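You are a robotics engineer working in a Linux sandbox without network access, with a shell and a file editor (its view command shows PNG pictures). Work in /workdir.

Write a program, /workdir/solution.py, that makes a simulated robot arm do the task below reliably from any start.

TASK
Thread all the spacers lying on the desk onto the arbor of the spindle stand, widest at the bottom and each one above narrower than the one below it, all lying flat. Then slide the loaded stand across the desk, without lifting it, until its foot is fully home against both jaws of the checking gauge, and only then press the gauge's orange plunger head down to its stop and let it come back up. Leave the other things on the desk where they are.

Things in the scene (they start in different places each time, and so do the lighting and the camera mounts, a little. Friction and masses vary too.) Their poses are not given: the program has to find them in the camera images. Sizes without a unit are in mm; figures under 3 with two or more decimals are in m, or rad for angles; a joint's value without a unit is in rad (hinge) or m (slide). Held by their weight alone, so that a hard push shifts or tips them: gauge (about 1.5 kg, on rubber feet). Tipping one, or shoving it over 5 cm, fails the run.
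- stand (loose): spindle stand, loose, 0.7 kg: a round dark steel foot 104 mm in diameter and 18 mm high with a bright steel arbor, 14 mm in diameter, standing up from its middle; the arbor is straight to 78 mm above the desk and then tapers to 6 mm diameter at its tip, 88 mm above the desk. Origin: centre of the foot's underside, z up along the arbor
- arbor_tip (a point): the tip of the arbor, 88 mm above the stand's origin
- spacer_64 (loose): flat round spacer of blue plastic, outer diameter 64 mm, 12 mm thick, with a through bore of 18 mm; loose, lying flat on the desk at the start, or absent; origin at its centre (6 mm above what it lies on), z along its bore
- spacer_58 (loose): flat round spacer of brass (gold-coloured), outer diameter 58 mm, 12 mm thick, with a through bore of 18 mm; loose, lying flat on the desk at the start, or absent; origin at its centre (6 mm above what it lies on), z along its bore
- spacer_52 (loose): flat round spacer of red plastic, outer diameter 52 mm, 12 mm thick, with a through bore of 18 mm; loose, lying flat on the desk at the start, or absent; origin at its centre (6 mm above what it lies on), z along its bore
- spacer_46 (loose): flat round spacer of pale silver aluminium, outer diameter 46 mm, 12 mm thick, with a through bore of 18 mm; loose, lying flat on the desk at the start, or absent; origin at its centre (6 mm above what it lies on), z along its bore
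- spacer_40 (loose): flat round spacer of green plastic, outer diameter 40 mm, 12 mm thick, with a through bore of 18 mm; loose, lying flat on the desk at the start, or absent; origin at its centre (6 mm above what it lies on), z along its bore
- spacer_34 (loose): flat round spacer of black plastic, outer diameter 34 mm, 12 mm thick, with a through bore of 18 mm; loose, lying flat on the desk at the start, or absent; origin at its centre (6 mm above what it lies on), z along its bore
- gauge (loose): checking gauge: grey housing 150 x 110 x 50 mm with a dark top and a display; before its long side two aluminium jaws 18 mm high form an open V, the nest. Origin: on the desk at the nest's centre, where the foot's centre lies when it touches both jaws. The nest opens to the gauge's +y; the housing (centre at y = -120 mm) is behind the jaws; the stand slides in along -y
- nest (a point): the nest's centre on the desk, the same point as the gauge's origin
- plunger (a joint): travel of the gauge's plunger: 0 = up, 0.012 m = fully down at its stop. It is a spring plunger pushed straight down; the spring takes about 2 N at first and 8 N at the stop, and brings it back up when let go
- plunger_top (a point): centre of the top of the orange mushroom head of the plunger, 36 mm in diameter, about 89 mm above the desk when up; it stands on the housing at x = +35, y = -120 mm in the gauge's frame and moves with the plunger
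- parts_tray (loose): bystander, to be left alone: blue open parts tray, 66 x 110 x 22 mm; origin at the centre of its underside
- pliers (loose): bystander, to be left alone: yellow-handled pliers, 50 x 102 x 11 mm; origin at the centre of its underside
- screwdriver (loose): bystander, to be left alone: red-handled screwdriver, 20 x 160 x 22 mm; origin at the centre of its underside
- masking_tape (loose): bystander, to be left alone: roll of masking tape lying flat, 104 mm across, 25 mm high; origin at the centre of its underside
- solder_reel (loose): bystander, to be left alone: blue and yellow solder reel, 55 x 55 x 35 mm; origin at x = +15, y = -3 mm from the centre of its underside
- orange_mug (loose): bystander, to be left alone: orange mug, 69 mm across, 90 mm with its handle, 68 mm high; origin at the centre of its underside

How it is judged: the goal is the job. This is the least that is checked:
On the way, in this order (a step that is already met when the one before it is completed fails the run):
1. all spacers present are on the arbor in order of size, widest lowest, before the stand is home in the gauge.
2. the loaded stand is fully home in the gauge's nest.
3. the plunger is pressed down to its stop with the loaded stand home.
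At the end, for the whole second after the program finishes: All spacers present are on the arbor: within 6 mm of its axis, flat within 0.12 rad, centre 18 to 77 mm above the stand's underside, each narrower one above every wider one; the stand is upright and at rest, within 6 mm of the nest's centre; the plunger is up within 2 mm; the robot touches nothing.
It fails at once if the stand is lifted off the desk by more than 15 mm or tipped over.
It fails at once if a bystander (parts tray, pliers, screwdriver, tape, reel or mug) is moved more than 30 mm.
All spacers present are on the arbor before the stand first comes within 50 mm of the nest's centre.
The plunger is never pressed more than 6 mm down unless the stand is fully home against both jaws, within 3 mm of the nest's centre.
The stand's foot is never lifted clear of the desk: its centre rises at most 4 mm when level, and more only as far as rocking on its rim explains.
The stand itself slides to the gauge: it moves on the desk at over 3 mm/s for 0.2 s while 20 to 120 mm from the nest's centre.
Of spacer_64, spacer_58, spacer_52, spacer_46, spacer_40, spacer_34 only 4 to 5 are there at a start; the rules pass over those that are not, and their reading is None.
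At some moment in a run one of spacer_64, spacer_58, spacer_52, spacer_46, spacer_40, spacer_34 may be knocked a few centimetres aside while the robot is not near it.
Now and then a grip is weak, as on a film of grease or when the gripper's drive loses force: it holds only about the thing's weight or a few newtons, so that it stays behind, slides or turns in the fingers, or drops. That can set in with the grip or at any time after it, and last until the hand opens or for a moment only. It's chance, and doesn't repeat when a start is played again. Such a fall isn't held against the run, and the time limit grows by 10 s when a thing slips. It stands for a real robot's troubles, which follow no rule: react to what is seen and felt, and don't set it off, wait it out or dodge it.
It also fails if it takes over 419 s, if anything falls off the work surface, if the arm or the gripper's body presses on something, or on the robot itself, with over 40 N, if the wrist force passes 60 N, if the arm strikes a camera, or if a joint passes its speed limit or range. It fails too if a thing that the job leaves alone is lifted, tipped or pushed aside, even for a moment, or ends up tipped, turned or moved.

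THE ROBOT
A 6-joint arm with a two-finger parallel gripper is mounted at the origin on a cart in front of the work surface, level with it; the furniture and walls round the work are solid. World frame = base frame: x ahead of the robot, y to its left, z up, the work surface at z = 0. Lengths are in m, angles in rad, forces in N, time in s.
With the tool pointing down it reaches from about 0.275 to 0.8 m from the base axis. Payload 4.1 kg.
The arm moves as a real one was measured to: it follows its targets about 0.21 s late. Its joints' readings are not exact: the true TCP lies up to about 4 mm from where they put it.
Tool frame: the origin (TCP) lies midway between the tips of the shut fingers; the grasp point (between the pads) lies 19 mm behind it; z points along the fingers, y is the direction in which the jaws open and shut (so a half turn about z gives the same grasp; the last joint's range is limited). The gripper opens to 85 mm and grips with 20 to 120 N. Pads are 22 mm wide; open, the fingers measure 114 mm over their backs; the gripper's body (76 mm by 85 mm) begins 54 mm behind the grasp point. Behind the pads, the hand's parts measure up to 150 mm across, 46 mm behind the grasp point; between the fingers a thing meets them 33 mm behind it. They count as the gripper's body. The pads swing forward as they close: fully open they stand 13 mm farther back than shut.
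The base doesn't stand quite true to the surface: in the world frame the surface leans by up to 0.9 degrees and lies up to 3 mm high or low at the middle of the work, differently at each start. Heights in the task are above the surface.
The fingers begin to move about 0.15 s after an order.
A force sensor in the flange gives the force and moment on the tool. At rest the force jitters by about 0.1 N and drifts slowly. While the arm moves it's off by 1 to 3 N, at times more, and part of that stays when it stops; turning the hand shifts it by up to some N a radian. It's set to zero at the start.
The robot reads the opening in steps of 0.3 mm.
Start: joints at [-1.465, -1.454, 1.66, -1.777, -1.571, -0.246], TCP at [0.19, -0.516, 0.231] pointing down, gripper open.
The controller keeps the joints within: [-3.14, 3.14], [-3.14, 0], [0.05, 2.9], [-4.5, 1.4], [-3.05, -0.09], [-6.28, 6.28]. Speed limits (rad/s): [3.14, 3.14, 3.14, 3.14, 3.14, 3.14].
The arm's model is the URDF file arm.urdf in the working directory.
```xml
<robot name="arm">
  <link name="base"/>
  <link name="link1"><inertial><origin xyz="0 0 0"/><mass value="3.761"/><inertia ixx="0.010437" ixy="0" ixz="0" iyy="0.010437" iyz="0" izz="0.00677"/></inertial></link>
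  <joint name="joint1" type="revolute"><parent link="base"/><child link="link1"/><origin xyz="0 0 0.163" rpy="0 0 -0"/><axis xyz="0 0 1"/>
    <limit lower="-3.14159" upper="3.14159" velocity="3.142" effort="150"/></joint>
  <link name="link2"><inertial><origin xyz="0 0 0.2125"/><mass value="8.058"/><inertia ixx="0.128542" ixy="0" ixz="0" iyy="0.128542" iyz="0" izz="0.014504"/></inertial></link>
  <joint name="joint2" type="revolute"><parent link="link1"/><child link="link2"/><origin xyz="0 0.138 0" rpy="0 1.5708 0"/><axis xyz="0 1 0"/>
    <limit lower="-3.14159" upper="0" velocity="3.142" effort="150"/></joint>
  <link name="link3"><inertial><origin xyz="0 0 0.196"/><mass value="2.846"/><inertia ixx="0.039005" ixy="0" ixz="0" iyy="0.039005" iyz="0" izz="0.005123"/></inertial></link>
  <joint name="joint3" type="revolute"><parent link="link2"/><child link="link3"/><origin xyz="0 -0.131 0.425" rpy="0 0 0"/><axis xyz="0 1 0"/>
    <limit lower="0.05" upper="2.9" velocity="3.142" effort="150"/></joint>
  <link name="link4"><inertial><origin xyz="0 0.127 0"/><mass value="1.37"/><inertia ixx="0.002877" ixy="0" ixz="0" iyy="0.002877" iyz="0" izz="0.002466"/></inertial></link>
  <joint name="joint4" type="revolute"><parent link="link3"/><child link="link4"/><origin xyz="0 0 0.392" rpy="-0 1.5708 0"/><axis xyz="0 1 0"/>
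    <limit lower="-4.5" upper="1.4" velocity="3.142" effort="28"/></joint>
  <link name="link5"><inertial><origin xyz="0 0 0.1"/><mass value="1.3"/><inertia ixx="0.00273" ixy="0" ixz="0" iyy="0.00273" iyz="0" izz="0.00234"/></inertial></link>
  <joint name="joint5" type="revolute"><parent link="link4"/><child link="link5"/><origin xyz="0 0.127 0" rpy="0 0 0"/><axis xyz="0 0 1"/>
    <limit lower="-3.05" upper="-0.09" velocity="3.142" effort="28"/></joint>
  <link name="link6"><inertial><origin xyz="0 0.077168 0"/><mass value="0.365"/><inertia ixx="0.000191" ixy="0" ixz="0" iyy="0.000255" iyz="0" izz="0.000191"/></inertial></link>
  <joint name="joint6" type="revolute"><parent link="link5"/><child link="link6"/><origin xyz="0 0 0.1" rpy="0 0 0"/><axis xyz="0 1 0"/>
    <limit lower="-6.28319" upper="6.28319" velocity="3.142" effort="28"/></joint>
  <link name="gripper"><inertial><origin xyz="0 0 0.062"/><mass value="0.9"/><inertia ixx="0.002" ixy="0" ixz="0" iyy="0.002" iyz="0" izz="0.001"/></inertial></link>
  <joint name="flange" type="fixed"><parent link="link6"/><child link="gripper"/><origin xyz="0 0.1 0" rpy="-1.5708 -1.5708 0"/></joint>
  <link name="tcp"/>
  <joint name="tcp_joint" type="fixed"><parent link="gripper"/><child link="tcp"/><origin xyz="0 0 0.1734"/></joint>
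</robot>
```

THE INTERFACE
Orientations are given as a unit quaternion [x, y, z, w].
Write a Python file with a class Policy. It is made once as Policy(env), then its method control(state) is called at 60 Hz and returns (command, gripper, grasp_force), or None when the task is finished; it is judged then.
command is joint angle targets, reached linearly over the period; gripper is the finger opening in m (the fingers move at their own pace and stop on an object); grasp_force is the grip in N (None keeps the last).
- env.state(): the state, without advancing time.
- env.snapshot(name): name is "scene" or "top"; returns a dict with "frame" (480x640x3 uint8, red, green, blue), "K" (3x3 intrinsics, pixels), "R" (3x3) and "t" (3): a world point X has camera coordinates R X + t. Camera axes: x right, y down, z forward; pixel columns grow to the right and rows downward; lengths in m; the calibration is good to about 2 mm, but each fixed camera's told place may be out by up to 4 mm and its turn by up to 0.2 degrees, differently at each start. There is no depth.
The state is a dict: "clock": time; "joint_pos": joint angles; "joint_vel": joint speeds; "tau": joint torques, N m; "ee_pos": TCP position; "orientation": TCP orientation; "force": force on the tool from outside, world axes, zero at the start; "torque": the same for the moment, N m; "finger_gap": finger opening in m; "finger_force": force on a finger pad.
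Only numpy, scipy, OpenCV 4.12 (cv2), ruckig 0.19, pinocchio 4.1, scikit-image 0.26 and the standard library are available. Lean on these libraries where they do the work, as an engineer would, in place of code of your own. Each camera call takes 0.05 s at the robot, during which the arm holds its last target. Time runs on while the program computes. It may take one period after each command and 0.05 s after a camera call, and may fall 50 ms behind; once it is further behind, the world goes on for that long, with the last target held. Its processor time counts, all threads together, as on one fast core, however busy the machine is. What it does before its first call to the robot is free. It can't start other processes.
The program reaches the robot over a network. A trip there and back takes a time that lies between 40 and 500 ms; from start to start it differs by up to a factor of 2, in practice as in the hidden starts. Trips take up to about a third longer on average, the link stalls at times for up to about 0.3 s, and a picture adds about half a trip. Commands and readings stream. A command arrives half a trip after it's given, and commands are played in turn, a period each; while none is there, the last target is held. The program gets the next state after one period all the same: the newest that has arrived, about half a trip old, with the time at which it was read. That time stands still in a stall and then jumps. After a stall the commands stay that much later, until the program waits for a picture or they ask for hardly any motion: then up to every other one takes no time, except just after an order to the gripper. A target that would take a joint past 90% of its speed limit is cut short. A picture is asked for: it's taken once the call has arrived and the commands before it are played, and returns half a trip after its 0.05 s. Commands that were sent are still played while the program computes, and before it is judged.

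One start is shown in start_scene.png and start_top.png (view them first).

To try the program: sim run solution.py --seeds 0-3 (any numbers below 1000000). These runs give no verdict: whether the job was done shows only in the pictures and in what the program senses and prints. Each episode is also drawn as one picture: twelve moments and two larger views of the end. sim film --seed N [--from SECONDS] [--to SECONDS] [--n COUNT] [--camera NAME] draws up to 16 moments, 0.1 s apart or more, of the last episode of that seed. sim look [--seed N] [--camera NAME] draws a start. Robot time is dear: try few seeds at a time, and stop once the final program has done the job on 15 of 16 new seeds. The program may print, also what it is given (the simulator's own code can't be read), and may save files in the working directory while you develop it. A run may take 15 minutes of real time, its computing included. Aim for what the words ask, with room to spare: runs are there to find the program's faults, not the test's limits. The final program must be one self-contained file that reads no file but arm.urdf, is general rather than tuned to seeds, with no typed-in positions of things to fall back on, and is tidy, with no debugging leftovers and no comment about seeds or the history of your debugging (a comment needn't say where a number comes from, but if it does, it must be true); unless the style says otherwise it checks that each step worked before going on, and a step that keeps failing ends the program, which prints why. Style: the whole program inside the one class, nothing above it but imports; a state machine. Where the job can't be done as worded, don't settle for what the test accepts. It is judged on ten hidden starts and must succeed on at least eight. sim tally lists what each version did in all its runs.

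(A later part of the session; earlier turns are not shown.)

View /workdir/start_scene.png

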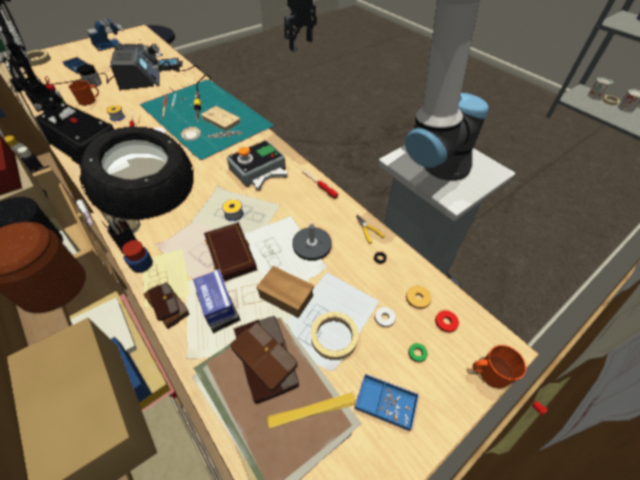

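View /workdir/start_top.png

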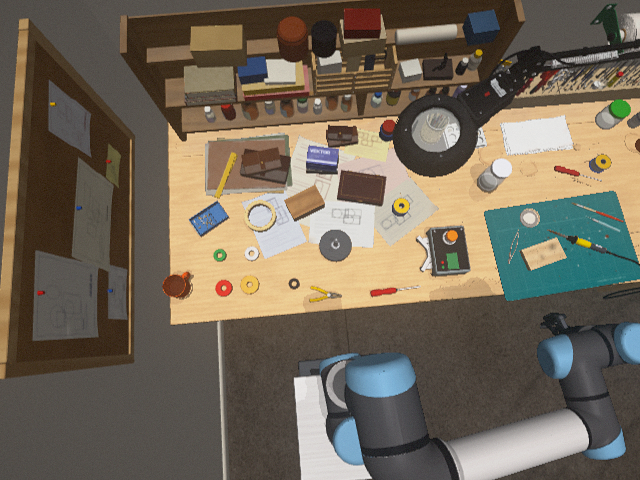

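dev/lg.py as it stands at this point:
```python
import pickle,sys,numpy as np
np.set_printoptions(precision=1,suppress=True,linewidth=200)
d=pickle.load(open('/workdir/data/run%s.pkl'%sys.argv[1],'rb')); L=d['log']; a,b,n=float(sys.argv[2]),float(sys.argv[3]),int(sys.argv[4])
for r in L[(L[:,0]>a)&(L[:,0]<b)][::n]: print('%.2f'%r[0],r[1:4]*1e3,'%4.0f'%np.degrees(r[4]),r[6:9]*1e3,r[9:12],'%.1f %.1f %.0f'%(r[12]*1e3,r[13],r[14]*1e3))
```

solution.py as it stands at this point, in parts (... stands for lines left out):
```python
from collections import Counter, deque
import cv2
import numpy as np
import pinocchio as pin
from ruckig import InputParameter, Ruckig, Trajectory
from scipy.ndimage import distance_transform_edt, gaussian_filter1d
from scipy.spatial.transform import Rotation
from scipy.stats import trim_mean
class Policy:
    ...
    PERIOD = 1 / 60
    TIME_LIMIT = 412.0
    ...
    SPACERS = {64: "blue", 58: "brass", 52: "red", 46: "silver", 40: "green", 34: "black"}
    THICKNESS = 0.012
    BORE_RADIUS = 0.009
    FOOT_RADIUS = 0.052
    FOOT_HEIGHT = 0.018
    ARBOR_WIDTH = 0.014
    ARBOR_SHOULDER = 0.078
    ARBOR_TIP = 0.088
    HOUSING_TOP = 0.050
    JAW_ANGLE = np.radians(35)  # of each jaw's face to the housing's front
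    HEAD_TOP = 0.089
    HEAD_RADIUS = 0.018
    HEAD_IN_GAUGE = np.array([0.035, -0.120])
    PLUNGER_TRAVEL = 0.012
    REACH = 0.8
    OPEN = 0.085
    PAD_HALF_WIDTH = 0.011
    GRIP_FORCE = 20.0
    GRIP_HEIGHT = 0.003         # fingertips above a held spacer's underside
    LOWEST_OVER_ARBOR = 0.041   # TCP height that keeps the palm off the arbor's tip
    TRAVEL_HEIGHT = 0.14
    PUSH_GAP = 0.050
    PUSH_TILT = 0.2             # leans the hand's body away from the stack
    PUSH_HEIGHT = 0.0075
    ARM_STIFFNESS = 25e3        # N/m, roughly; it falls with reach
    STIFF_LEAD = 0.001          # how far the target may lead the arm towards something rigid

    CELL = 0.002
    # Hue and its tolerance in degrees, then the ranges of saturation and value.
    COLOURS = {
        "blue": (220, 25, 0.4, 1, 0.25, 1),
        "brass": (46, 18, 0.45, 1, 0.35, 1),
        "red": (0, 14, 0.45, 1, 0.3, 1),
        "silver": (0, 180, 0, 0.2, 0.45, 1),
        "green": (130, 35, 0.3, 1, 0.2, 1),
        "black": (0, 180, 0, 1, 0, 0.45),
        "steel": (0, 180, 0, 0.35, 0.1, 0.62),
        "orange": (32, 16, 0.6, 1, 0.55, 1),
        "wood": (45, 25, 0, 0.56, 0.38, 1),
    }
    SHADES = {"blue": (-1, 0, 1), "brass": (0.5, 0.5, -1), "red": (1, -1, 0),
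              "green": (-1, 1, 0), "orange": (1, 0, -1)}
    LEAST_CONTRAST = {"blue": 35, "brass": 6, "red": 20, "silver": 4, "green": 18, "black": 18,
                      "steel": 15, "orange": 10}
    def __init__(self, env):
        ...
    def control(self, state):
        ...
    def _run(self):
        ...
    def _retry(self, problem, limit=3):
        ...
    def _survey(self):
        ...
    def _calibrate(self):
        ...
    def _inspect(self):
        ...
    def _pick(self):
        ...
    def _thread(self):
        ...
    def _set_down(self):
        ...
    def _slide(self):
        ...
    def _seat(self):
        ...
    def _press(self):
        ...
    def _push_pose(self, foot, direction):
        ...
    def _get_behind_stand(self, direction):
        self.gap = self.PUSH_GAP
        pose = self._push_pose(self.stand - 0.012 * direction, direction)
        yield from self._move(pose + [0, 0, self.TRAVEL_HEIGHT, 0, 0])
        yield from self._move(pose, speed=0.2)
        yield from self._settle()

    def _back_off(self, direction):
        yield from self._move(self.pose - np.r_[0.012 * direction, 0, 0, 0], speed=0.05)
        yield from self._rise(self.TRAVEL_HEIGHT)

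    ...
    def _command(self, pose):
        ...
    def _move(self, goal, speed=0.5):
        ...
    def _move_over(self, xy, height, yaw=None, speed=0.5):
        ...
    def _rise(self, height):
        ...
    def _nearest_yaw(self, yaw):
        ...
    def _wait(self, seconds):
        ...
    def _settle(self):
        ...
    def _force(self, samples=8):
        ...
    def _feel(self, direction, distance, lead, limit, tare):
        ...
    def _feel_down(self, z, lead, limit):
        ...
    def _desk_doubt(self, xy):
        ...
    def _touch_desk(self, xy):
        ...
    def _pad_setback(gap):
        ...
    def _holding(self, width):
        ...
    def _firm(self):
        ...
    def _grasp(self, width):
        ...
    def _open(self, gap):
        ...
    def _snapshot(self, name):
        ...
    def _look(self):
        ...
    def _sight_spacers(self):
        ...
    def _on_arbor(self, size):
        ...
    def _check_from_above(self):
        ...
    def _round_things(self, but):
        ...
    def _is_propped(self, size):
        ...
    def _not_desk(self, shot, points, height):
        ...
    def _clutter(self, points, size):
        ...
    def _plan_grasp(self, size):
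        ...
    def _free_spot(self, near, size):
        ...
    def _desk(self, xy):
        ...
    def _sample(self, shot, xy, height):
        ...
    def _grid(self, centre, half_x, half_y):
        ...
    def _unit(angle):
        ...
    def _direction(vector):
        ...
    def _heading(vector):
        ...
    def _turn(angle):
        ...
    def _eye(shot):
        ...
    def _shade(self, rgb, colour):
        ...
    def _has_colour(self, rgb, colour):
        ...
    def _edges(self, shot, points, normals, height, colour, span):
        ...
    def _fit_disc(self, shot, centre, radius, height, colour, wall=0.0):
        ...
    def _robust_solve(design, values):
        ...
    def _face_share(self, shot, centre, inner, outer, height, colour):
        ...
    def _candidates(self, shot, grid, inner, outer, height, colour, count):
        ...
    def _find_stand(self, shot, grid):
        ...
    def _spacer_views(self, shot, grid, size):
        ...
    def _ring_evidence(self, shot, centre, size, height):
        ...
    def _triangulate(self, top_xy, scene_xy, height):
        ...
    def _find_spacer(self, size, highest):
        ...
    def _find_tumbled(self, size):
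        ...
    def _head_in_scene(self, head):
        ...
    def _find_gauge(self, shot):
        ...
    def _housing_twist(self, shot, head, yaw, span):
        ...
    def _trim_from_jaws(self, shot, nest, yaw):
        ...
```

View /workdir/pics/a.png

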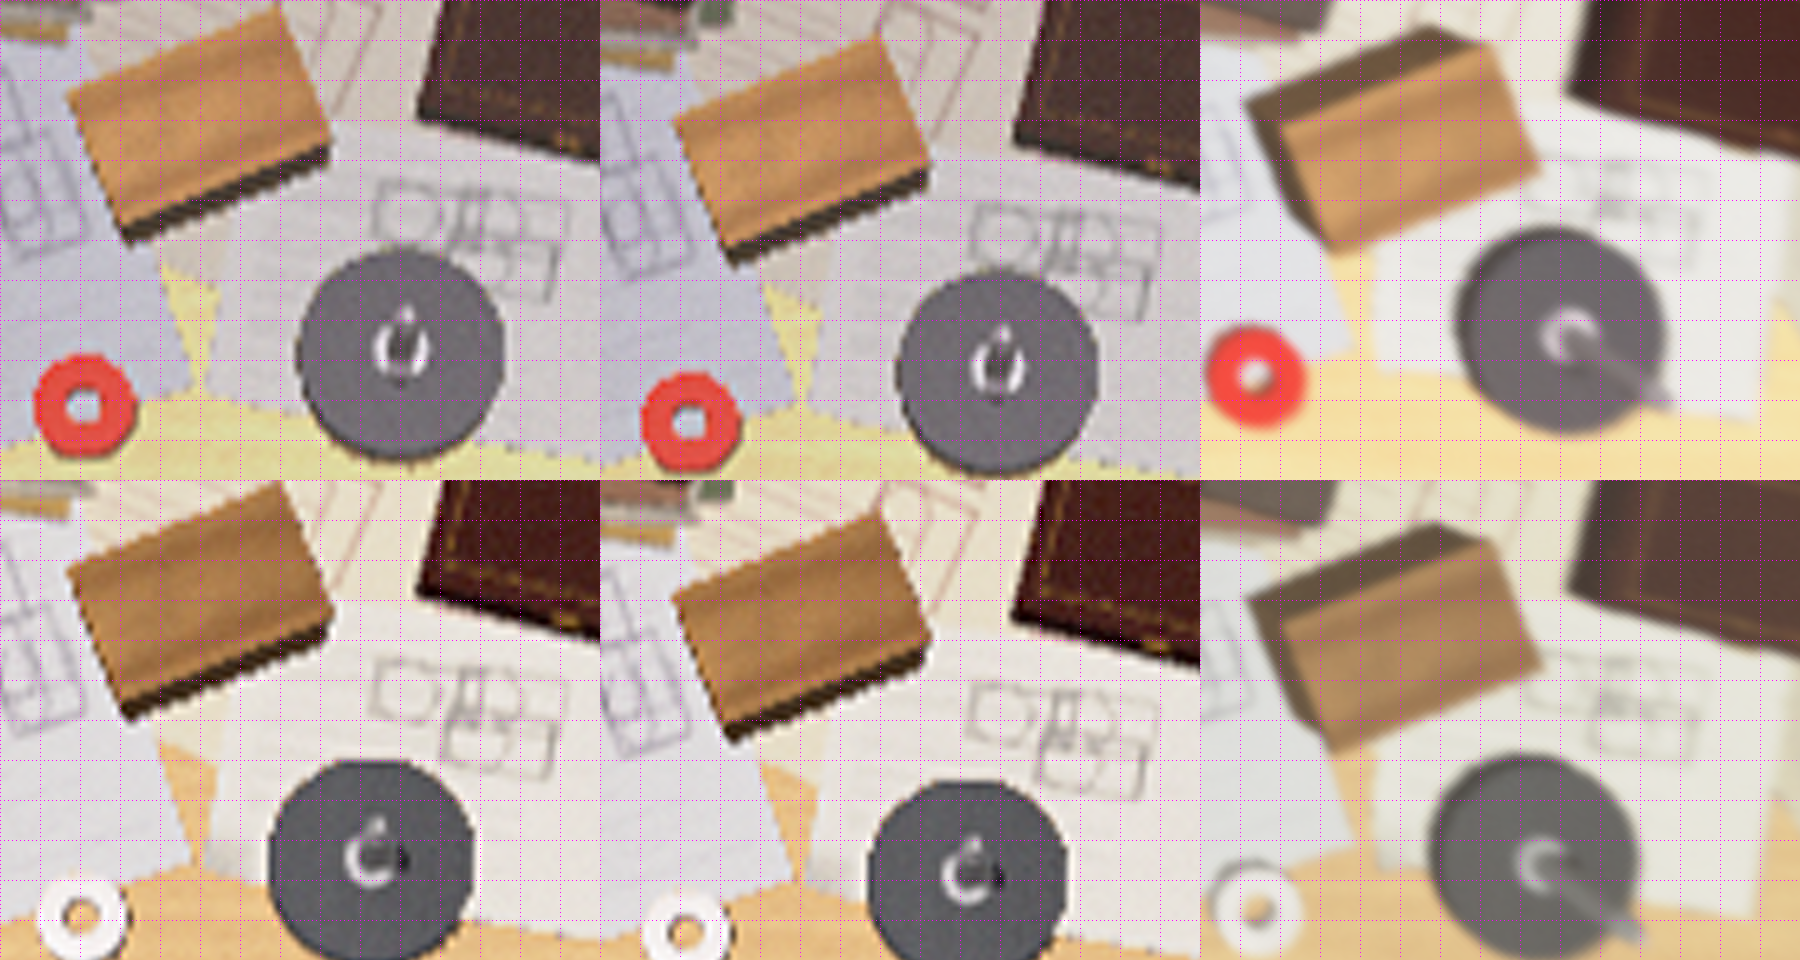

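```bash
cd /workdir; python3 - <<'E'
exec(open('dev/ed.py').read())
rep('PUSH_GAP = 0.050','PUSH_GAP = 0.044')
rep('PUSH_TILT = 0.2   ','PUSH_TILT = 0.15  ')
rep('self.stand - 0.012 * direction','self.stand - 0.007 * direction')
rep('np.r_[0.012 * direction, 0, 0, 0]','np.r_[0.007 * direction, 0, 0, 0]')
done()
E
cat > dev/drop.txt <<'E'
    def hook_init(s):
        s.done=set(); s.dropping=False; s.plan=None
    def _thread(s):
        if s.plan is None:
            s.plan={64:.0,58:.035,40:.037} if s.stand[0]<.5 else {58:'off',52:.036,46:'off2'}
        p=s.plan.get(s.target)
        if isinstance(p,str) and s.target not in s.done:
            s.done.add(s.target); print('OFFSET',p); s.stand=s.stand+.011*s._unit(s.pose[3]+(np.pi/2 if p=='off' else 0))
        return (yield from Base._thread(s))
    def hook(s,out):
        if s.cur!='thread' or s.plan is None: s.dropping=False
        elif s.target not in s.done and s.pose[2]>.085 and np.linalg.norm(s.pose[:2]-s.stand)<s.plan.get(s.target,0):
            print('DROP',s.target); s.done.add(s.target); s.dropping=True; s.td=s.state['clock']
        if s.dropping and s.state['clock']<s.td+.4: return out[0],s.target/1000+.002,out[2]
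        return out
E
cat solution.py dev/wrap.txt dev/drop.txt > dev/t.py; sim run dev/t.py --seeds 5-6
```

```text
seed 5: ran (249.93 s, 4.03 s of it while the program computed)
  peaks (forces smoothed over 0.04 s; joint_speed as a share of its limit): {'wrist_N': 21.04, 'joint_speed': 0.61}
  printed:
      0.9 calibrate>INSPECT Fxy 11 Fz 20 stand [490.8 -27.8] nest [ 527.2 -240.4] -5.0 shift {'top': [2.2, -2.5], 'scene': [-2.3, -0.4]}
     26.6 inspect>PICK Fxy 0 Fz 0 stand [493.  -30.1] nest [ 529.5 -242.9] -5.0 {64: [440, 271, 10], 58: [557, 268, 10], 40: [439, 367, 10], 34: [563, 352, 10]}
     27.7 pick>THREAD Fxy 9 Fz 21 64 plane [ 0.  -2.3 13.6] ff 22.2 gap 63.4
     42.9 thread>INSPECT Fxy 3 Fz 3 
     52.4 inspect>PICK Fxy 5 Fz 3 stand [492.8 -30.1] nest [ 529.8 -243.3] -5.0 {58: [556, 267, 10], 40: [438, 366, 10], 34: [579, 312, 10]}
     57.3 pick>THREAD Fxy 7 Fz 15 58 plane [ 0.2  0.8 14.3] ff 21.4 gap 56.8
    DROP 58
    75 s: spacer 58 slipped out on the way; trying again.
     71.0 thread>INSPECT Fxy 3 Fz 3 
     74.9 inspect>PICK Fxy 4 Fz 3 stand [492.7 -30.2] nest [ 529.8 -243.3] -5.0 {58: [499, 60, 10], 40: [438, 366, 10], 34: [579, 312, 10]}
    90 s: the fingers got no firm hold of spacer 58; trying again.
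     79.2 pick>INSPECT Fxy 5 Fz 27 58 plane [ 0.2  0.8 14.3] ff 0.0 gap 77.3
     89.6 inspect>PICK Fxy 5 Fz 5 stand [492.8 -30.2] nest [ 529.8 -243.3] -5.0 {58: [499, 59, 10], 40: [438, 366, 10], 34: [579, 312, 10]}
     94.2 pick>THREAD Fxy 4 Fz 12 58 plane [ 0.2  0.8 14.3] ff 21.5 gap 57.4
    104.8 thread>INSPECT Fxy 3 Fz 2 
    113.0 inspect>PICK Fxy 4 Fz 4 stand [492.7 -30.2] nest [ 529.8 -243.3] -5.1 {40: [438, 366, 10], 34: [579, 312, 10]}
    116.7 pick>THREAD Fxy 8 Fz 16 40 plane [ 0.2  0.8 14.3] ff 20.2 gap 38.4
    DROP 40
    131 s: spacer 40 slipped out on the way; trying again.
    127.0 thread>INSPECT Fxy 4 Fz 2 
    131.2 inspect>PICK Fxy 6 Fz 4 stand [492.8 -30.1] nest [ 529.8 -243.4] -5.0 {40: [454, 113, 10], 34: [578, 312, 10]}
    135.5 pick>THREAD Fxy 7 Fz 12 40 plane [ 0.2  0.8 14.3] ff 20.2 gap 39.0
    145.6 thread>INSPECT Fxy 3 Fz 3 
    154.4 inspect>PICK Fxy 5 Fz 3 stand [492.7 -30.1] nest [ 529.9 -243.3] -5.0 {34: [578, 312, 10]}
    158.9 pick>THREAD Fxy 6 Fz 11 34 plane [ 0.2  0.8 14.3] ff 6.1 gap 32.3
    170 s: the grip on spacer 34 went weak; trying again.
    169.8 thread>SET_DOWN Fxy 0 Fz 0 
    169.8 set_down>INSPECT Fxy 1 Fz 2 
    174.2 inspect>PICK Fxy 8 Fz 2 stand [492.7 -30.2] nest [ 529.7 -243.4] -5.0 {34: [577, 308, 10]}
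    180.0 pick>THREAD Fxy 6 Fz 10 34 plane [ 0.2  0.8 14.3] ff 20.1 gap 32.0
    190.7 thread>INSPECT Fxy 3 Fz 3 
    199.9 inspect>SLIDE Fxy 6 Fz 3 stand [492.8 -30.2] nest [ 529.8 -243.4] -5.0 {}
    204.8 slide>SEAT Fxy 5 Fz 3 stand [ 532.  -218.4] nest [ 531.2 -245.5] -5.0 Fs 2.9 shift [ 3.7 -4.7]
    218.4 seat>PRESS Fxy 10 Fz 4 stand [ 531.5 -246.8] nest [ 531.4 -245.5] -5.0
    232.7 press>DONE Fxy 9 Fz 20 stand [ 531.5 -246.9] nest [ 531.4 -245.6] -5.0
    Done at 248 s: threaded [64, 58, 40, 34], stand home, plunger pressed.
    saved 2028
seed 6: ran (318.0 s, 3.35 s of it while the program computed)
  peaks (forces smoothed over 0.04 s; joint_speed as a share of its limit): {'wrist_N': 36.3, 'joint_speed': 0.6}
  printed:
      0.9 calibrate>INSPECT Fxy 11 Fz 17 stand [578.6 -19. ] nest [ 517.7 -271.4] -2.6 shift {'top': [1.3, -0.6], 'scene': [-0.9, -1.3]}
     25.7 inspect>PICK Fxy 0 Fz 0 stand [579.9 -19.6] nest [ 519. -272.] -2.6 {58: [575, 322, 10], 52: [556, 137, 10], 46: [542, 367, 10], 40: [448, 137, 10], 34: [428, 359, 10]}
     27.0 pick>THREAD Fxy 12 Fz 12 58 plane [3.5 0.9 3.1] ff 22.9 gap 55.9
    OFFSET off
    52 s: spacer 58 caught on the arbor's tip; trying again.
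     45.6 thread>SET_DOWN Fxy 3 Fz 12 
     51.6 set_down>INSPECT Fxy 6 Fz 18 
     60.2 inspect>PICK Fxy 8 Fz 3 stand [579.8 -19.5] nest [ 519.2 -272.3] -2.6 {58: [457, -32, 10], 52: [556, 137, 10], 46: [541, 367, 10], 40: [448, 137, 10], 34: [427, 358, 10]}
     65.5 pick>THREAD Fxy 6 Fz 14 58 plane [3.5 0.9 3.1] ff 21.4 gap 56.8
     76.0 thread>INSPECT Fxy 3 Fz 3 
     85.7 inspect>PICK Fxy 4 Fz 4 stand [579.8 -19.6] nest [ 519.2 -272.3] -2.6 {52: [556, 137, 10], 46: [541, 367, 10], 40: [448, 137, 10], 34: [427, 358, 10]}
     90.0 pick>THREAD Fxy 7 Fz 15 52 plane [3.5 0.9 3.1] ff 21.0 gap 51.3
    DROP 52
    104 s: spacer 52 slipped out on the way; trying again.
    101.1 thread>INSPECT Fxy 2 Fz 3 
    104.3 inspect>PICK Fxy 6 Fz 4 stand [579.8 -19.6] nest [ 519.1 -272.3] -2.6 {52: [628, 280, 27], 46: [541, 367, 10], 40: [448, 137, 10], 34: [427, 358, 10]}
    109.0 pick>SET_DOWN Fxy 10 Fz 31 52 plane [3.5 0.9 3.1] ff 21.0 gap 51.3
    124.2 set_down>INSPECT Fxy 8 Fz 30 
    130.1 inspect>PICK Fxy 4 Fz 3 stand [579.8 -19.6] nest [ 519.2 -272.3] -2.7 {52: [558, 291, 10], 46: [541, 367, 10], 40: [448, 137, 10], 34: [427, 358, 10]}
    135.3 pick>THREAD Fxy 10 Fz 9 52 plane [3.5 0.9 3.1] ff 20.9 gap 50.1
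    146.5 thread>INSPECT Fxy 3 Fz 2 
    157.1 inspect>PICK Fxy 9 Fz 5 stand [579.8 -19.6] nest [ 519.2 -272.3] -2.6 {46: [541, 367, 10], 40: [448, 137, 10], 34: [427, 358, 10]}
    162.4 pick>THREAD Fxy 7 Fz 8 46 plane [3.5 0.9 3.1] ff 20.5 gap 45.0
    OFFSET off2
    180 s: spacer 46 caught on the arbor's tip; trying again.
    173.3 thread>SET_DOWN Fxy 3 Fz 13 
    179.6 set_down>INSPECT Fxy 6 Fz 22 
    187.8 inspect>PICK Fxy 6 Fz 3 stand [579.7 -19.6] nest [ 519.2 -272.2] -2.6 {46: [504, -107, 10], 40: [448, 137, 10], 34: [428, 358, 10]}
    192.6 pick>THREAD Fxy 5 Fz 10 46 plane [3.5 0.9 3.1] ff 20.5 gap 45.3
    203.3 thread>INSPECT Fxy 3 Fz 2 
    212.8 inspect>PICK Fxy 4 Fz 3 stand [579.8 -19.6] nest [ 519.2 -272.3] -2.6 {40: [448, 137, 10], 34: [428, 358, 10]}
    217.3 pick>THREAD Fxy 10 Fz 22 40 plane [ 3.8 -6.4  3.5] ff 20.2 gap 38.4
    231.0 thread>INSPECT Fxy 3 Fz 3 
    239.7 inspect>PICK Fxy 6 Fz 3 stand [579.8 -19.6] nest [ 519.2 -272.3] -2.7 {34: [427, 358, 10]}
    244.5 pick>THREAD Fxy 8 Fz 13 34 plane [ 3.8 -6.4  3.5] ff 19.9 gap 32.0
    255.0 thread>INSPECT Fxy 4 Fz 2 
    263.5 inspect>SLIDE Fxy 8 Fz 3 stand [579.9 -19.6] nest [ 519.2 -272.2] -2.7 {}
    268.3 slide>SEAT Fxy 7 Fz 4 stand [ 520.4 -247.3] nest [ 517.4 -274.1] -2.7 Fs 3.0 shift [-0.6 -2.4]
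    284.7 seat>PRESS Fxy 8 Fz 4 stand [ 517.4 -274.9] nest [ 517.5 -274. ] -2.8
    299.5 press>DONE Fxy 8 Fz 18 stand [ 517.4 -274.8] nest [ 517.4 -274. ] -2.8
    Done at 316 s: threaded [58, 52, 46, 40, 34], stand home, plunger pressed.
    saved 2029
seed 5 drawn, picture: /workdir/pics/film_24_5.png
seed 6 drawn, picture: /workdir/pics/film_24_6.png
2 run
```

```bash
cd /workdir; sim tally | tail -3; python3 dev/lg.py 2028 86.3 89.6 6; echo; python3 dev/lg.py 2029 117.5 130.5 12; sim film --seed 6 --from 102 --to 131 --n 12
```

```text
version 8, dev/t.py: 3 runs, on seeds 5-7; peak wrist force 21 N, highest fall 62 mm, largest shift of a thing to be left alone 0 mm
version 9, dev/t.py: 2 runs, on seeds 5-6; peak wrist force 36 N, highest fall 44 mm, largest shift of a thing to be left alone 3 mm
The program as it stands hasn't run.
86.31 [498.8  59.5  -0.7] -215 [498.7  59.5   0. ] [ 2.8 -0.2  0.1] 77.9 0.0 78
86.39 [498.8  59.5  -0.7] -215 [498.7  59.5  -0.4] [ 2.8 -0.6  0.7] 77.9 0.0 78
86.53 [498.8  59.5  -0.7] -215 [498.7  59.5  -0.6] [ 2.5 -0.9  0.5] 77.9 0.0 78
86.62 [498.8  59.5  -0.7] -215 [498.8  59.5  -0.7] [ 2.9 -0.7  0.5] 77.9 0.0 78
86.70 [498.8  59.5  -0.7] -215 [498.8  59.5  -0.7] [ 2.8 -1.   0.3] 77.9 0.0 50
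86.82 [498.8  59.5  -0.7] -215 [498.7  59.5  -0.7] [ 2.8 -0.8  0.4] 77.9 0.0 50
86.92 [498.8  59.5  -0.7] -215 [498.8  59.5  -0.7] [ 2.9 -0.8  0.6] 77.9 0.0 50
87.02 [498.8  59.5  -0.7] -215 [498.8  59.5  -0.7] [ 2.9 -0.8  0.3] 77.9 0.0 50
87.12 [498.8  59.5  -0.7] -215 [498.8  59.5  -0.7] [ 3.  -0.7  0.1] 73.4 0.0 50
87.22 [498.8  59.5  -0.7] -215 [498.8  59.5  -0.7] [ 2.7 -0.6  0.5] 58.0 0.0 50
87.32 [498.8  59.5  -0.7] -215 [498.9  59.5  -0.5] [ 2.5 -1.   3.2] 55.9 21.9 50
87.41 [498.8  59.5  -0.7] -215 [498.9  59.5  -0.5] [ 2.5 -0.9  3.4] 55.9 21.9 50
87.50 [498.8  59.5  -0.7] -215 [498.9  59.5  -0.5] [ 3.  -0.8  0.2] 56.2 18.2 50
87.62 [498.8  59.5   1.7] -215 [498.8  59.5  -0.7] [ 2.8 -1.   0.6] 56.5 3.7 50
87.70 [498.8  59.5   9.7] -215 [498.8  59.5  -0.7] [ 2.8 -1.1  0.5] 56.5 3.6 50
87.82 [498.8  59.5  19.7] -215 [498.8  59.5  -0.7] [ 2.9 -1.   0.4] 56.5 3.6 50
87.91 [498.8  59.5  27.3] -215 [498.8  59.5  -0.7] [ 2.8 -1.1 -0.3] 56.5 3.5 50
88.03 [498.8  59.5  29.3] -215 [498.7  59.5   0.3] [ 2.8 -1.1 -1. ] 56.5 3.3 50
88.12 [498.8  59.5  29.3] -215 [498.6  59.5   4. ] [ 2.  -0.5 -1.4] 56.5 2.5 50
88.21 [498.8  59.5  29.3] -215 [498.7  59.5   9.6] [ 0.8 -0.4 -2. ] 54.1 0.0 50
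88.25 [498.8  59.5  29.3] -215 [498.8  59.5  12.9] [ 1.6 -1.1 -0.4] 50.4 0.0 50
88.39 [498.8  59.5  29.3] -215 [498.9  59.5  23. ] [2.9 0.1 0.7] 50.1 0.0 50
88.49 [498.8  59.5  29.3] -215 [498.9  59.5  26.7] [2.1 0.6 0.2] 50.1 0.0 50
88.61 [498.8  59.5  29.3] -215 [498.8  59.5  28.4] [ 2.8 -1.  -0.1] 50.1 0.0 50
88.72 [498.8  59.5  29.3] -215 [498.8  59.5  29. ] [ 2.8 -0.3 -0.4] 50.1 0.0 50
88.82 [498.8  59.5  29.3] -215 [498.8  59.5  29.2] [ 2.9 -0.3 -0.4] 50.1 0.0 50
88.92 [498.8  59.5  29.3] -215 [498.8  59.5  29.3] [ 3.2 -0.4 -0.5] 50.1 0.0 50
89.02 [498.8  59.5  29.3] -215 [498.8  59.5  29.3] [ 3.  -0.4 -0.5] 50.1 0.0 78
89.10 [498.8  59.5  29.3] -215 [498.8  59.5  29.3] [ 2.9 -0.3 -0.5] 50.1 0.0 78
89.19 [498.8  59.5  29.3] -215 [498.8  59.5  29.3] [ 3.2 -0.1 -0.6] 50.1 0.0 78
89.33 [498.8  59.5  29.3] -215 [498.8  59.5  29.3] [ 2.8 -0.1 -0.7] 50.1 0.0 78
89.42 [498.8  59.5  29.3] -215 [498.8  59.5  29.3] [ 3.  -0.3 -0.8] 50.1 0.0 78
89.52 [498.8  59.5  29.3] -215 [498.8  59.5  29.3] [ 2.8  0.  -0.7] 61.9 0.0 78

117.51 [627.7 279.5  25.5] -105 [627.7 279.5  26.4] [-3.7  0.   0.2] 71.9 0.0 72
117.72 [627.7 279.5  25.2] -105 [627.7 279.5  26.1] [-3.4 -0.1  0. ] 71.9 0.0 72
117.90 [627.7 279.5  24.9] -105 [627.7 279.5  25.8] [-4.6 -0.2  0.2] 71.9 0.0 72
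118.12 [627.7 279.5  24.5] -105 [627.7 279.5  25.5] [-4.1  0.3  0.3] 71.9 0.0 72
118.30 [627.7 279.5  24.2] -105 [627.7 279.5  25.2] [-3.5 -0.5  0.6] 71.9 0.0 72
118.50 [627.7 279.5  23.9] -105 [627.7 279.5  24.9] [-4.1  0.   0.5] 71.9 0.0 72
118.71 [627.7 279.5  23.6] -105 [627.7 279.5  24.5] [-3.6 -0.5  0.3] 71.9 0.0 72
118.89 [627.7 279.5  23.3] -105 [627.7 279.5  24.3] [-3.3 -0.2  0.7] 71.9 0.0 72
119.12 [627.7 279.5  23. ] -105 [627.7 279.5  23.9] [-3.4 -0.1  0.4] 71.9 0.0 72
119.29 [627.7 279.5  22.6] -105 [627.7 279.5  23.6] [-3.4 -0.4  0.6] 71.9 0.0 72
119.49 [627.7 279.5  22.3] -105 [627.7 279.5  23.3] [-3.6 -0.2  0.1] 71.9 0.0 72
119.69 [627.7 279.5  22. ] -105 [627.7 279.5  23. ] [-3.7 -0.1  0.5] 71.9 0.0 72
119.92 [627.7 279.5  21.7] -105 [627.7 279.5  22.6] [-4.1 -0.3  0.4] 71.9 0.0 72
120.12 [627.7 279.5  21.4] -105 [627.7 279.5  22.3] [-4.2 -0.3  0.8] 71.9 0.0 72
120.29 [627.7 279.5  21.1] -105 [627.7 279.5  22.1] [-4.1 -0.5  0.7] 71.9 0.0 72
120.49 [627.7 279.5  20.7] -105 [627.7 279.5  21.7] [-4.3 -0.1  0.7] 71.9 0.0 72
120.71 [627.7 279.5  20.4] -105 [627.7 279.5  21.3] [-4.   0.1  0.4] 71.9 0.0 72
120.92 [627.7 279.5  20.1] -105 [627.7 279.5  21. ] [-4.2 -0.1  0.6] 71.9 0.0 72
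121.11 [627.7 279.5  19.8] -105 [627.7 279.5  20.7] [-4.2 -0.5  0.9] 71.9 0.0 72
121.28 [627.7 279.5  19.8] -105 [627.7 279.5  20.4] [-4.  -0.4  0.6] 71.9 0.0 72
121.52 [627.7 279.5  19.8] -105 [627.7 279.5  20.1] [-3.9 -0.3  0.4] 71.9 0.0 72
121.68 [627.7 279.5  19.8] -105 [627.7 279.5  19.9] [-3.7 -0.1  0.8] 71.9 0.0 72
121.92 [627.7 279.5  19.8] -105 [627.7 279.5  19.8] [-3.7 -0.   0.6] 71.9 0.0 44
122.12 [627.7 279.5  19.8] -105 [627.7 279.5  19.8] [-3.6 -0.3  0.7] 71.9 0.0 44
122.32 [627.7 279.5  19.8] -105 [627.9 279.4  20.1] [-6.3 -3.8 16.6] 62.8 6.4 44
122.52 [627.7 279.5  19.8] -105 [628.9 279.2  22. ] [-7.  -4.  22.1] 51.9 23.3 44
122.71 [627.7 279.5  20.1] -105 [628.9 279.2  22. ] [-6.7 -4.5 22.2] 51.9 23.3 44
122.90 [627.7 279.5  33.5] -105 [628.9 279.2  22. ] [-6.7 -4.5 22.3] 51.9 23.3 44
123.11 [627.7 279.5  49. ] -105 [628.9 279.2  22. ] [-6.5 -4.1 22.1] 51.9 23.3 44
123.30 [627.7 279.5  49.8] -105 [628.1 279.4  22.8] [-3.9 -0.6  0.7] 51.3 21.1 44
123.46 [627.7 279.5  49.8] -105 [627.6 279.5  29.4] [-2.9 -0.3 -0.5] 51.3 21.0 44
123.72 [627.7 279.5  49.8] -105 [627.8 279.5  46.1] [-4.1  0.1  0.2] 51.3 21.0 44
123.90 [627.7 279.5  49.8] -105 [627.7 279.5  49.1] [-3.8 -0.4 -0.5] 51.3 21.0 44
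124.10 [627.7 279.5  49.8] -105 [627.6 279.5  49.6] [-4.  -0.6 -1.2] 51.3 21.0 44
124.31 [625.4 280.1  49.8] -105 [627.6 279.5  49.7] [-4.1 -0.4 -1.3] 51.3 21.0 44
124.46 [602.2 285.9  49.8] -105 [627.6 279.5  49.7] [-4.5 -0.6 -1.3] 51.3 21.0 44
124.71 [581.1 291.2  49.8] -105 [627.6 279.5  49.7] [-4.2 -0.2 -1.3] 51.3 21.0 44
124.91 [579.7 291.5  49.2] -105 [622.6 280.7  49.7] [-1.3 -1.4 -2.1] 51.3 21.0 44
125.10 [579.7 291.5  38. ] -105 [603.1 285.7  49.7] [-3.  -0.1  0.3] 51.3 21.0 44
125.30 [579.7 291.5  35. ] -105 [585.2 290.3  49.8] [-3.6 -0.4  0.2] 51.3 21.0 44
125.48 [579.7 291.5  35. ] -105 [580.8 291.3  48.2] [-3.8 -0.4  0.1] 51.3 21.0 44
125.66 [579.7 291.5  35. ] -105 [579.9 291.5  41. ] [-3.9  0.2 -0.4] 51.3 21.0 44
125.91 [579.7 291.5  35. ] -105 [579.7 291.4  35.6] [-4.1 -0.9 -0.2] 51.3 21.0 44
126.11 [579.7 291.5  35. ] -105 [580.1 291.4  34.8] [-2.6 -0.9 -0.3] 51.3 21.0 44
126.32 [579.7 291.5  35. ] -105 [580.4 291.6  34. ] [-3.4 -1.  -0.8] 51.3 21.0 44
126.52 [579.7 291.5  35. ] -105 [580.5 291.8  33.7] [-3.7  1.  -0.7] 51.3 21.0 44
126.70 [579.7 291.5  35. ] -105 [579.9 291.7  34.1] [-2.9 -0.4 -0.9] 51.3 21.0 44
126.90 [579.7 291.5  35. ] -105 [579.6 291.6  34.8] [-2.7  0.4 -0.8] 51.3 21.0 44
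127.12 [579.7 291.5  35. ] -105 [579.6 291.5  34.9] [-2.4 -0.5 -1.1] 51.3 21.0 44
127.31 [579.7 291.5  35. ] -105 [579.6 291.5  34.9] [-2.5 -0.6 -1.3] 51.3 21.0 44
127.48 [579.7 291.5  33.7] -105 [579.6 291.5  35. ] [-2.3 -0.3 -1.6] 51.3 21.0 44
127.68 [579.7 291.5  31.7] -105 [579.6 291.5  34.9] [-2.3 -0.4 -1.4] 51.3 21.0 44
127.92 [579.7 291.5  29.8] -105 [579.6 291.5  34.8] [-2.3 -0.8 -1.5] 51.3 21.0 44
128.07 [579.7 291.5  28.8] -105 [579.6 291.5  33.7] [-2.9 -0.7 -1.8] 51.3 21.0 44
128.32 [579.7 291.5  27.1] -105 [579.6 291.5  31.5] [-3.6 -0.6 -2.1] 51.3 21.0 44
128.50 [579.7 291.5  25.3] -105 [579.6 291.5  30. ] [-3.  -0.3 -1.4] 51.3 21.0 44
128.71 [579.7 291.5  23.8] -105 [579.6 291.5  28.7] [-3.  -0.  -1.1] 51.3 21.0 44
128.86 [579.7 291.5  22.6] -105 [579.6 291.5  27.6] [-3.2 -0.3 -1.9] 51.3 21.0 44
129.12 [579.7 291.5  20.8] -105 [579.6 291.5  25.3] [-2.9  0.  -1.6] 51.3 21.0 44
129.30 [579.7 291.5  19.2] -105 [579.8 291.5  24.3] [-4.3 -0.9  3.3] 51.3 21.3 44
129.51 [579.7 291.5  24.1] -105 [580.3 291.6  23.8] [-7.3 -1.6 13.1] 51.3 21.8 68
129.72 [579.7 291.5  24.1] -105 [580.9 291.8  23.1] [-9.2 -0.6 22.2] 51.3 22.3 68
129.91 [579.7 291.5  24.1] -105 [581.1 291.9  23.1] [-7.3 -0.3 17.3] 51.3 22.0 68
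130.09 [579.7 291.5  24.2] -105 [579.7 291.5  23.3] [-2.9 -0.7 -1.5] 67.6 0.0 68
130.30 [579.7 291.5  39.1] -105 [579.7 291.5  24. ] [-2.8  0.  -0.9] 68.0 0.0 68
130.48 [579.7 291.5  84.5] -105 [579.7 291.5  24.1] [-3.  -0.3 -1.3] 68.0 0.0 68
picture: /workdir/pics/part_0_6.png
```

View /workdir/pics/part_0_6.png

```bash
cd /workdir; python3 dev/lg.py 2028 79.2 86.3 8 | awk '{print}' | head -60
```

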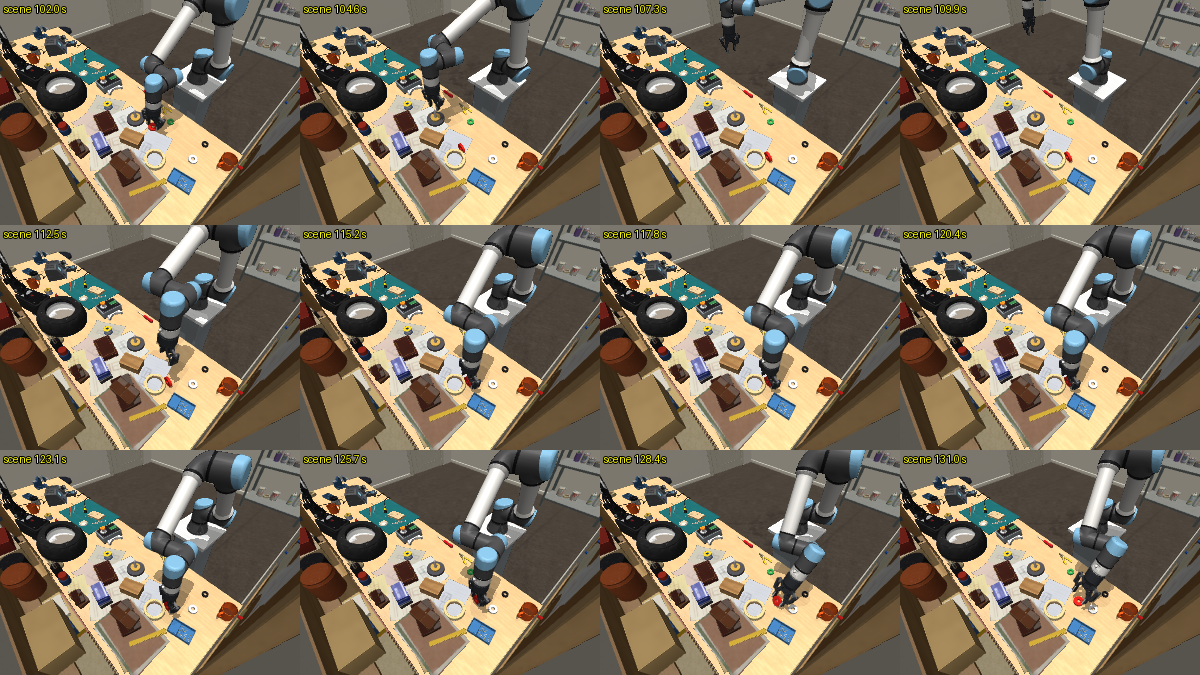

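```text
79.55 [ 189.5 -516.3  231.3] -160 [ 189.5 -516.3  231.3] [ 0.3 -0.5 -0.5] 50.1 0.0 78
79.68 [ 190.6 -514.2  231. ] -160 [ 189.5 -516.3  231.3] [ 0.1 -0.2 -0.2] 50.1 0.0 78
79.80 [ 196.5 -503.4  229.3] -161 [ 189.5 -516.3  231.3] [ 0.4 -0.2 -0.5] 50.1 0.0 78
79.95 [ 208.1 -481.7  225.9] -164 [ 189.5 -516.3  231.3] [ 0.5 -0.2 -0.4] 50.1 0.0 78
80.09 [ 225.6 -449.2  220.8] -167 [ 189.8 -515.8  231.2] [ 0.3 -0.3  0. ] 63.1 0.0 78
80.22 [ 246.9 -409.4  214.5] -172 [ 192.  -511.7  230.5] [-0.9 -1.3  0.4] 77.9 0.0 78
80.36 [ 268.8 -368.7  208.2] -176 [ 198.6 -499.6  228.7] [ 0.6 -1.2  1.9] 77.9 0.0 78
80.50 [ 290.7 -328.   201.8] -181 [ 211.7 -475.9  225.1] [-1.7 -1.4  2.4] 77.9 0.0 78
80.62 [ 312.5 -287.3  195.4] -186 [ 228.3 -446.   220.5] [ 0.1 -0.8  2. ] 77.9 0.0 78
80.75 [ 334.4 -246.6  189. ] -190 [ 246.2 -413.3  215.5] [-1.3 -1.4  1.5] 77.9 0.0 78
80.90 [ 356.2 -205.8  182.6] -195 [ 269.6 -370.5  208.8] [-0.3  1.7  1.1] 77.9 0.0 78
80.98 [ 378.1 -165.1  176.2] -199 [ 283.1 -345.6  204.8] [0.6 1.5 2. ] 77.9 0.0 78
81.15 [ 400.  -124.4  169.9] -204 [ 310.4 -295.2  196.8] [-0.7 -0.3  0.7] 77.9 0.0 78
81.25 [421.8 -83.7 163.5] -209 [ 326.9 -264.8  191.9] [ 3.5 -1.5 -0.6] 77.9 0.0 78
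81.41 [443.7 -43.  157.1] -213 [ 352.8 -216.7  184.3] [ 1.1 -1.4  0.3] 77.9 0.0 78
81.57 [464.8  -3.6 150.9] -218 [ 378.7 -168.6  176.7] [ 1.3 -1.8  1.3] 77.9 0.0 78
81.69 [481.7  27.7 146. ] -221 [ 399.1 -130.6  170.8] [ 2.1 -1.1 -0.9] 77.9 0.0 78
81.83 [492.7  48.3 142.8] -223 [422.2 -87.5 164.1] [ 3.1 -0.6 -1.8] 77.9 0.0 78
81.96 [497.9  58.  141.3] -225 [442.5 -49.7 158.2] [ 2.1 -1.1  0.4] 77.9 0.0 78
82.09 [498.8  59.5 141. ] -225 [462.7 -11.6 152.4] [ 3.1 -0.2  0.2] 77.9 0.0 78
82.22 [498.8  59.5 139.4] -225 [478.   18.1 147.7] [ 3.3 -0.8 -0.3] 77.9 0.0 78
82.36 [498.8  59.5 126.9] -225 [489.9  41.7 143.9] [ 3.9 -1.1 -1.1] 77.9 0.0 78
82.50 [498.8  59.5 107.3] -225 [495.9  53.8 141.9] [ 1.9 -0.8  0.8] 77.9 0.0 78
82.63 [498.8  59.5  94.7] -225 [497.9  57.8 140.8] [ 2.5 -1.1  0.4] 77.9 0.0 78
82.75 [498.8  59.5  93. ] -225 [498.6  58.9 136.9] [ 1.9 -1.4  1.1] 77.9 0.0 78
82.89 [498.8  59.5  93. ] -225 [499.   59.3 123.8] [ 2.6 -0.4  0.8] 77.9 0.0 78
83.01 [498.8  59.5  93. ] -225 [498.9  59.4 109.8] [ 1.9 -1.7  0.1] 77.9 0.0 78
83.16 [498.8  59.5  93. ] -225 [498.7  59.5  98.2] [ 2.2 -1.   0.3] 77.9 0.0 78
83.28 [498.8  59.5  93. ] -225 [498.7  59.5  94.8] [ 3.1 -1.4  0.4] 77.9 0.0 78
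83.43 [498.8  59.5  93. ] -225 [498.7  59.5  93.4] [ 1.9 -0.9  0.6] 77.9 0.0 78
83.55 [498.8  59.5  93. ] -225 [498.7  59.5  93.1] [ 2.1 -1.1  0.7] 77.9 0.0 78
83.67 [498.8  59.5  93. ] -225 [498.8  59.5  93.1] [ 2.5 -1.   0.9] 77.9 0.0 78
84.33 [498.8  59.5  93. ] -224 [498.7  59.5  93. ] [ 2.4 -0.7  0.5] 77.9 0.0 78
84.44 [498.8  59.5  93. ] -221 [498.8  59.5  93. ] [ 2.5 -1.1  0.5] 77.9 0.0 78
84.59 [498.8  59.5  93. ] -217 [498.8  59.5  93. ] [ 2.2 -1.   0.4] 77.9 0.0 78
84.71 [498.8  59.5  93. ] -215 [498.8  59.5  93. ] [ 2.2 -0.9  1. ] 77.9 0.0 78
84.85 [498.8  59.5  92.9] -215 [498.8  59.5  93. ] [ 3.2 -1.1  0.3] 77.9 0.0 78
84.97 [498.8  59.5  86.9] -215 [498.8  59.5  93. ] [ 2.4 -1.7  1.2] 77.9 0.0 78
85.12 [498.8  59.5  65.2] -215 [498.8  59.5  93. ] [ 2.3 -0.7  0.5] 77.9 0.0 78
85.26 [498.8  59.5  34.7] -215 [498.8  59.5  93. ] [ 2.5 -0.5  0.7] 77.9 0.0 78
85.39 [498.8  59.5   9.5] -215 [498.8  59.5  91.1] [ 3.  -0.6  0.3] 77.9 0.0 78
85.53 [498.8  59.5  -0.1] -215 [498.9  59.5  86.3] [ 2.5 -1.   0.1] 77.9 0.0 78
85.65 [498.8  59.5  -0.7] -215 [499.3  59.4  72.4] [ 1.9 -1.2  0.5] 77.9 0.0 78
85.75 [498.8  59.5  -0.7] -215 [499.4  59.4  54.3] [3.2 0.7 0.3] 77.9 0.0 78
85.92 [498.8  59.5  -0.7] -215 [499.2  59.4  22.7] [ 1.9 -2.2  0.9] 77.9 0.0 78
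86.04 [498.8  59.5  -0.7] -215 [498.8  59.5   8.1] [ 3.3 -1.2 -0.6] 77.9 0.0 78
86.11 [498.8  59.5  -0.7] -215 [498.8  59.5   4.1] [2.5 0.3 0.2] 77.9 0.0 78
```

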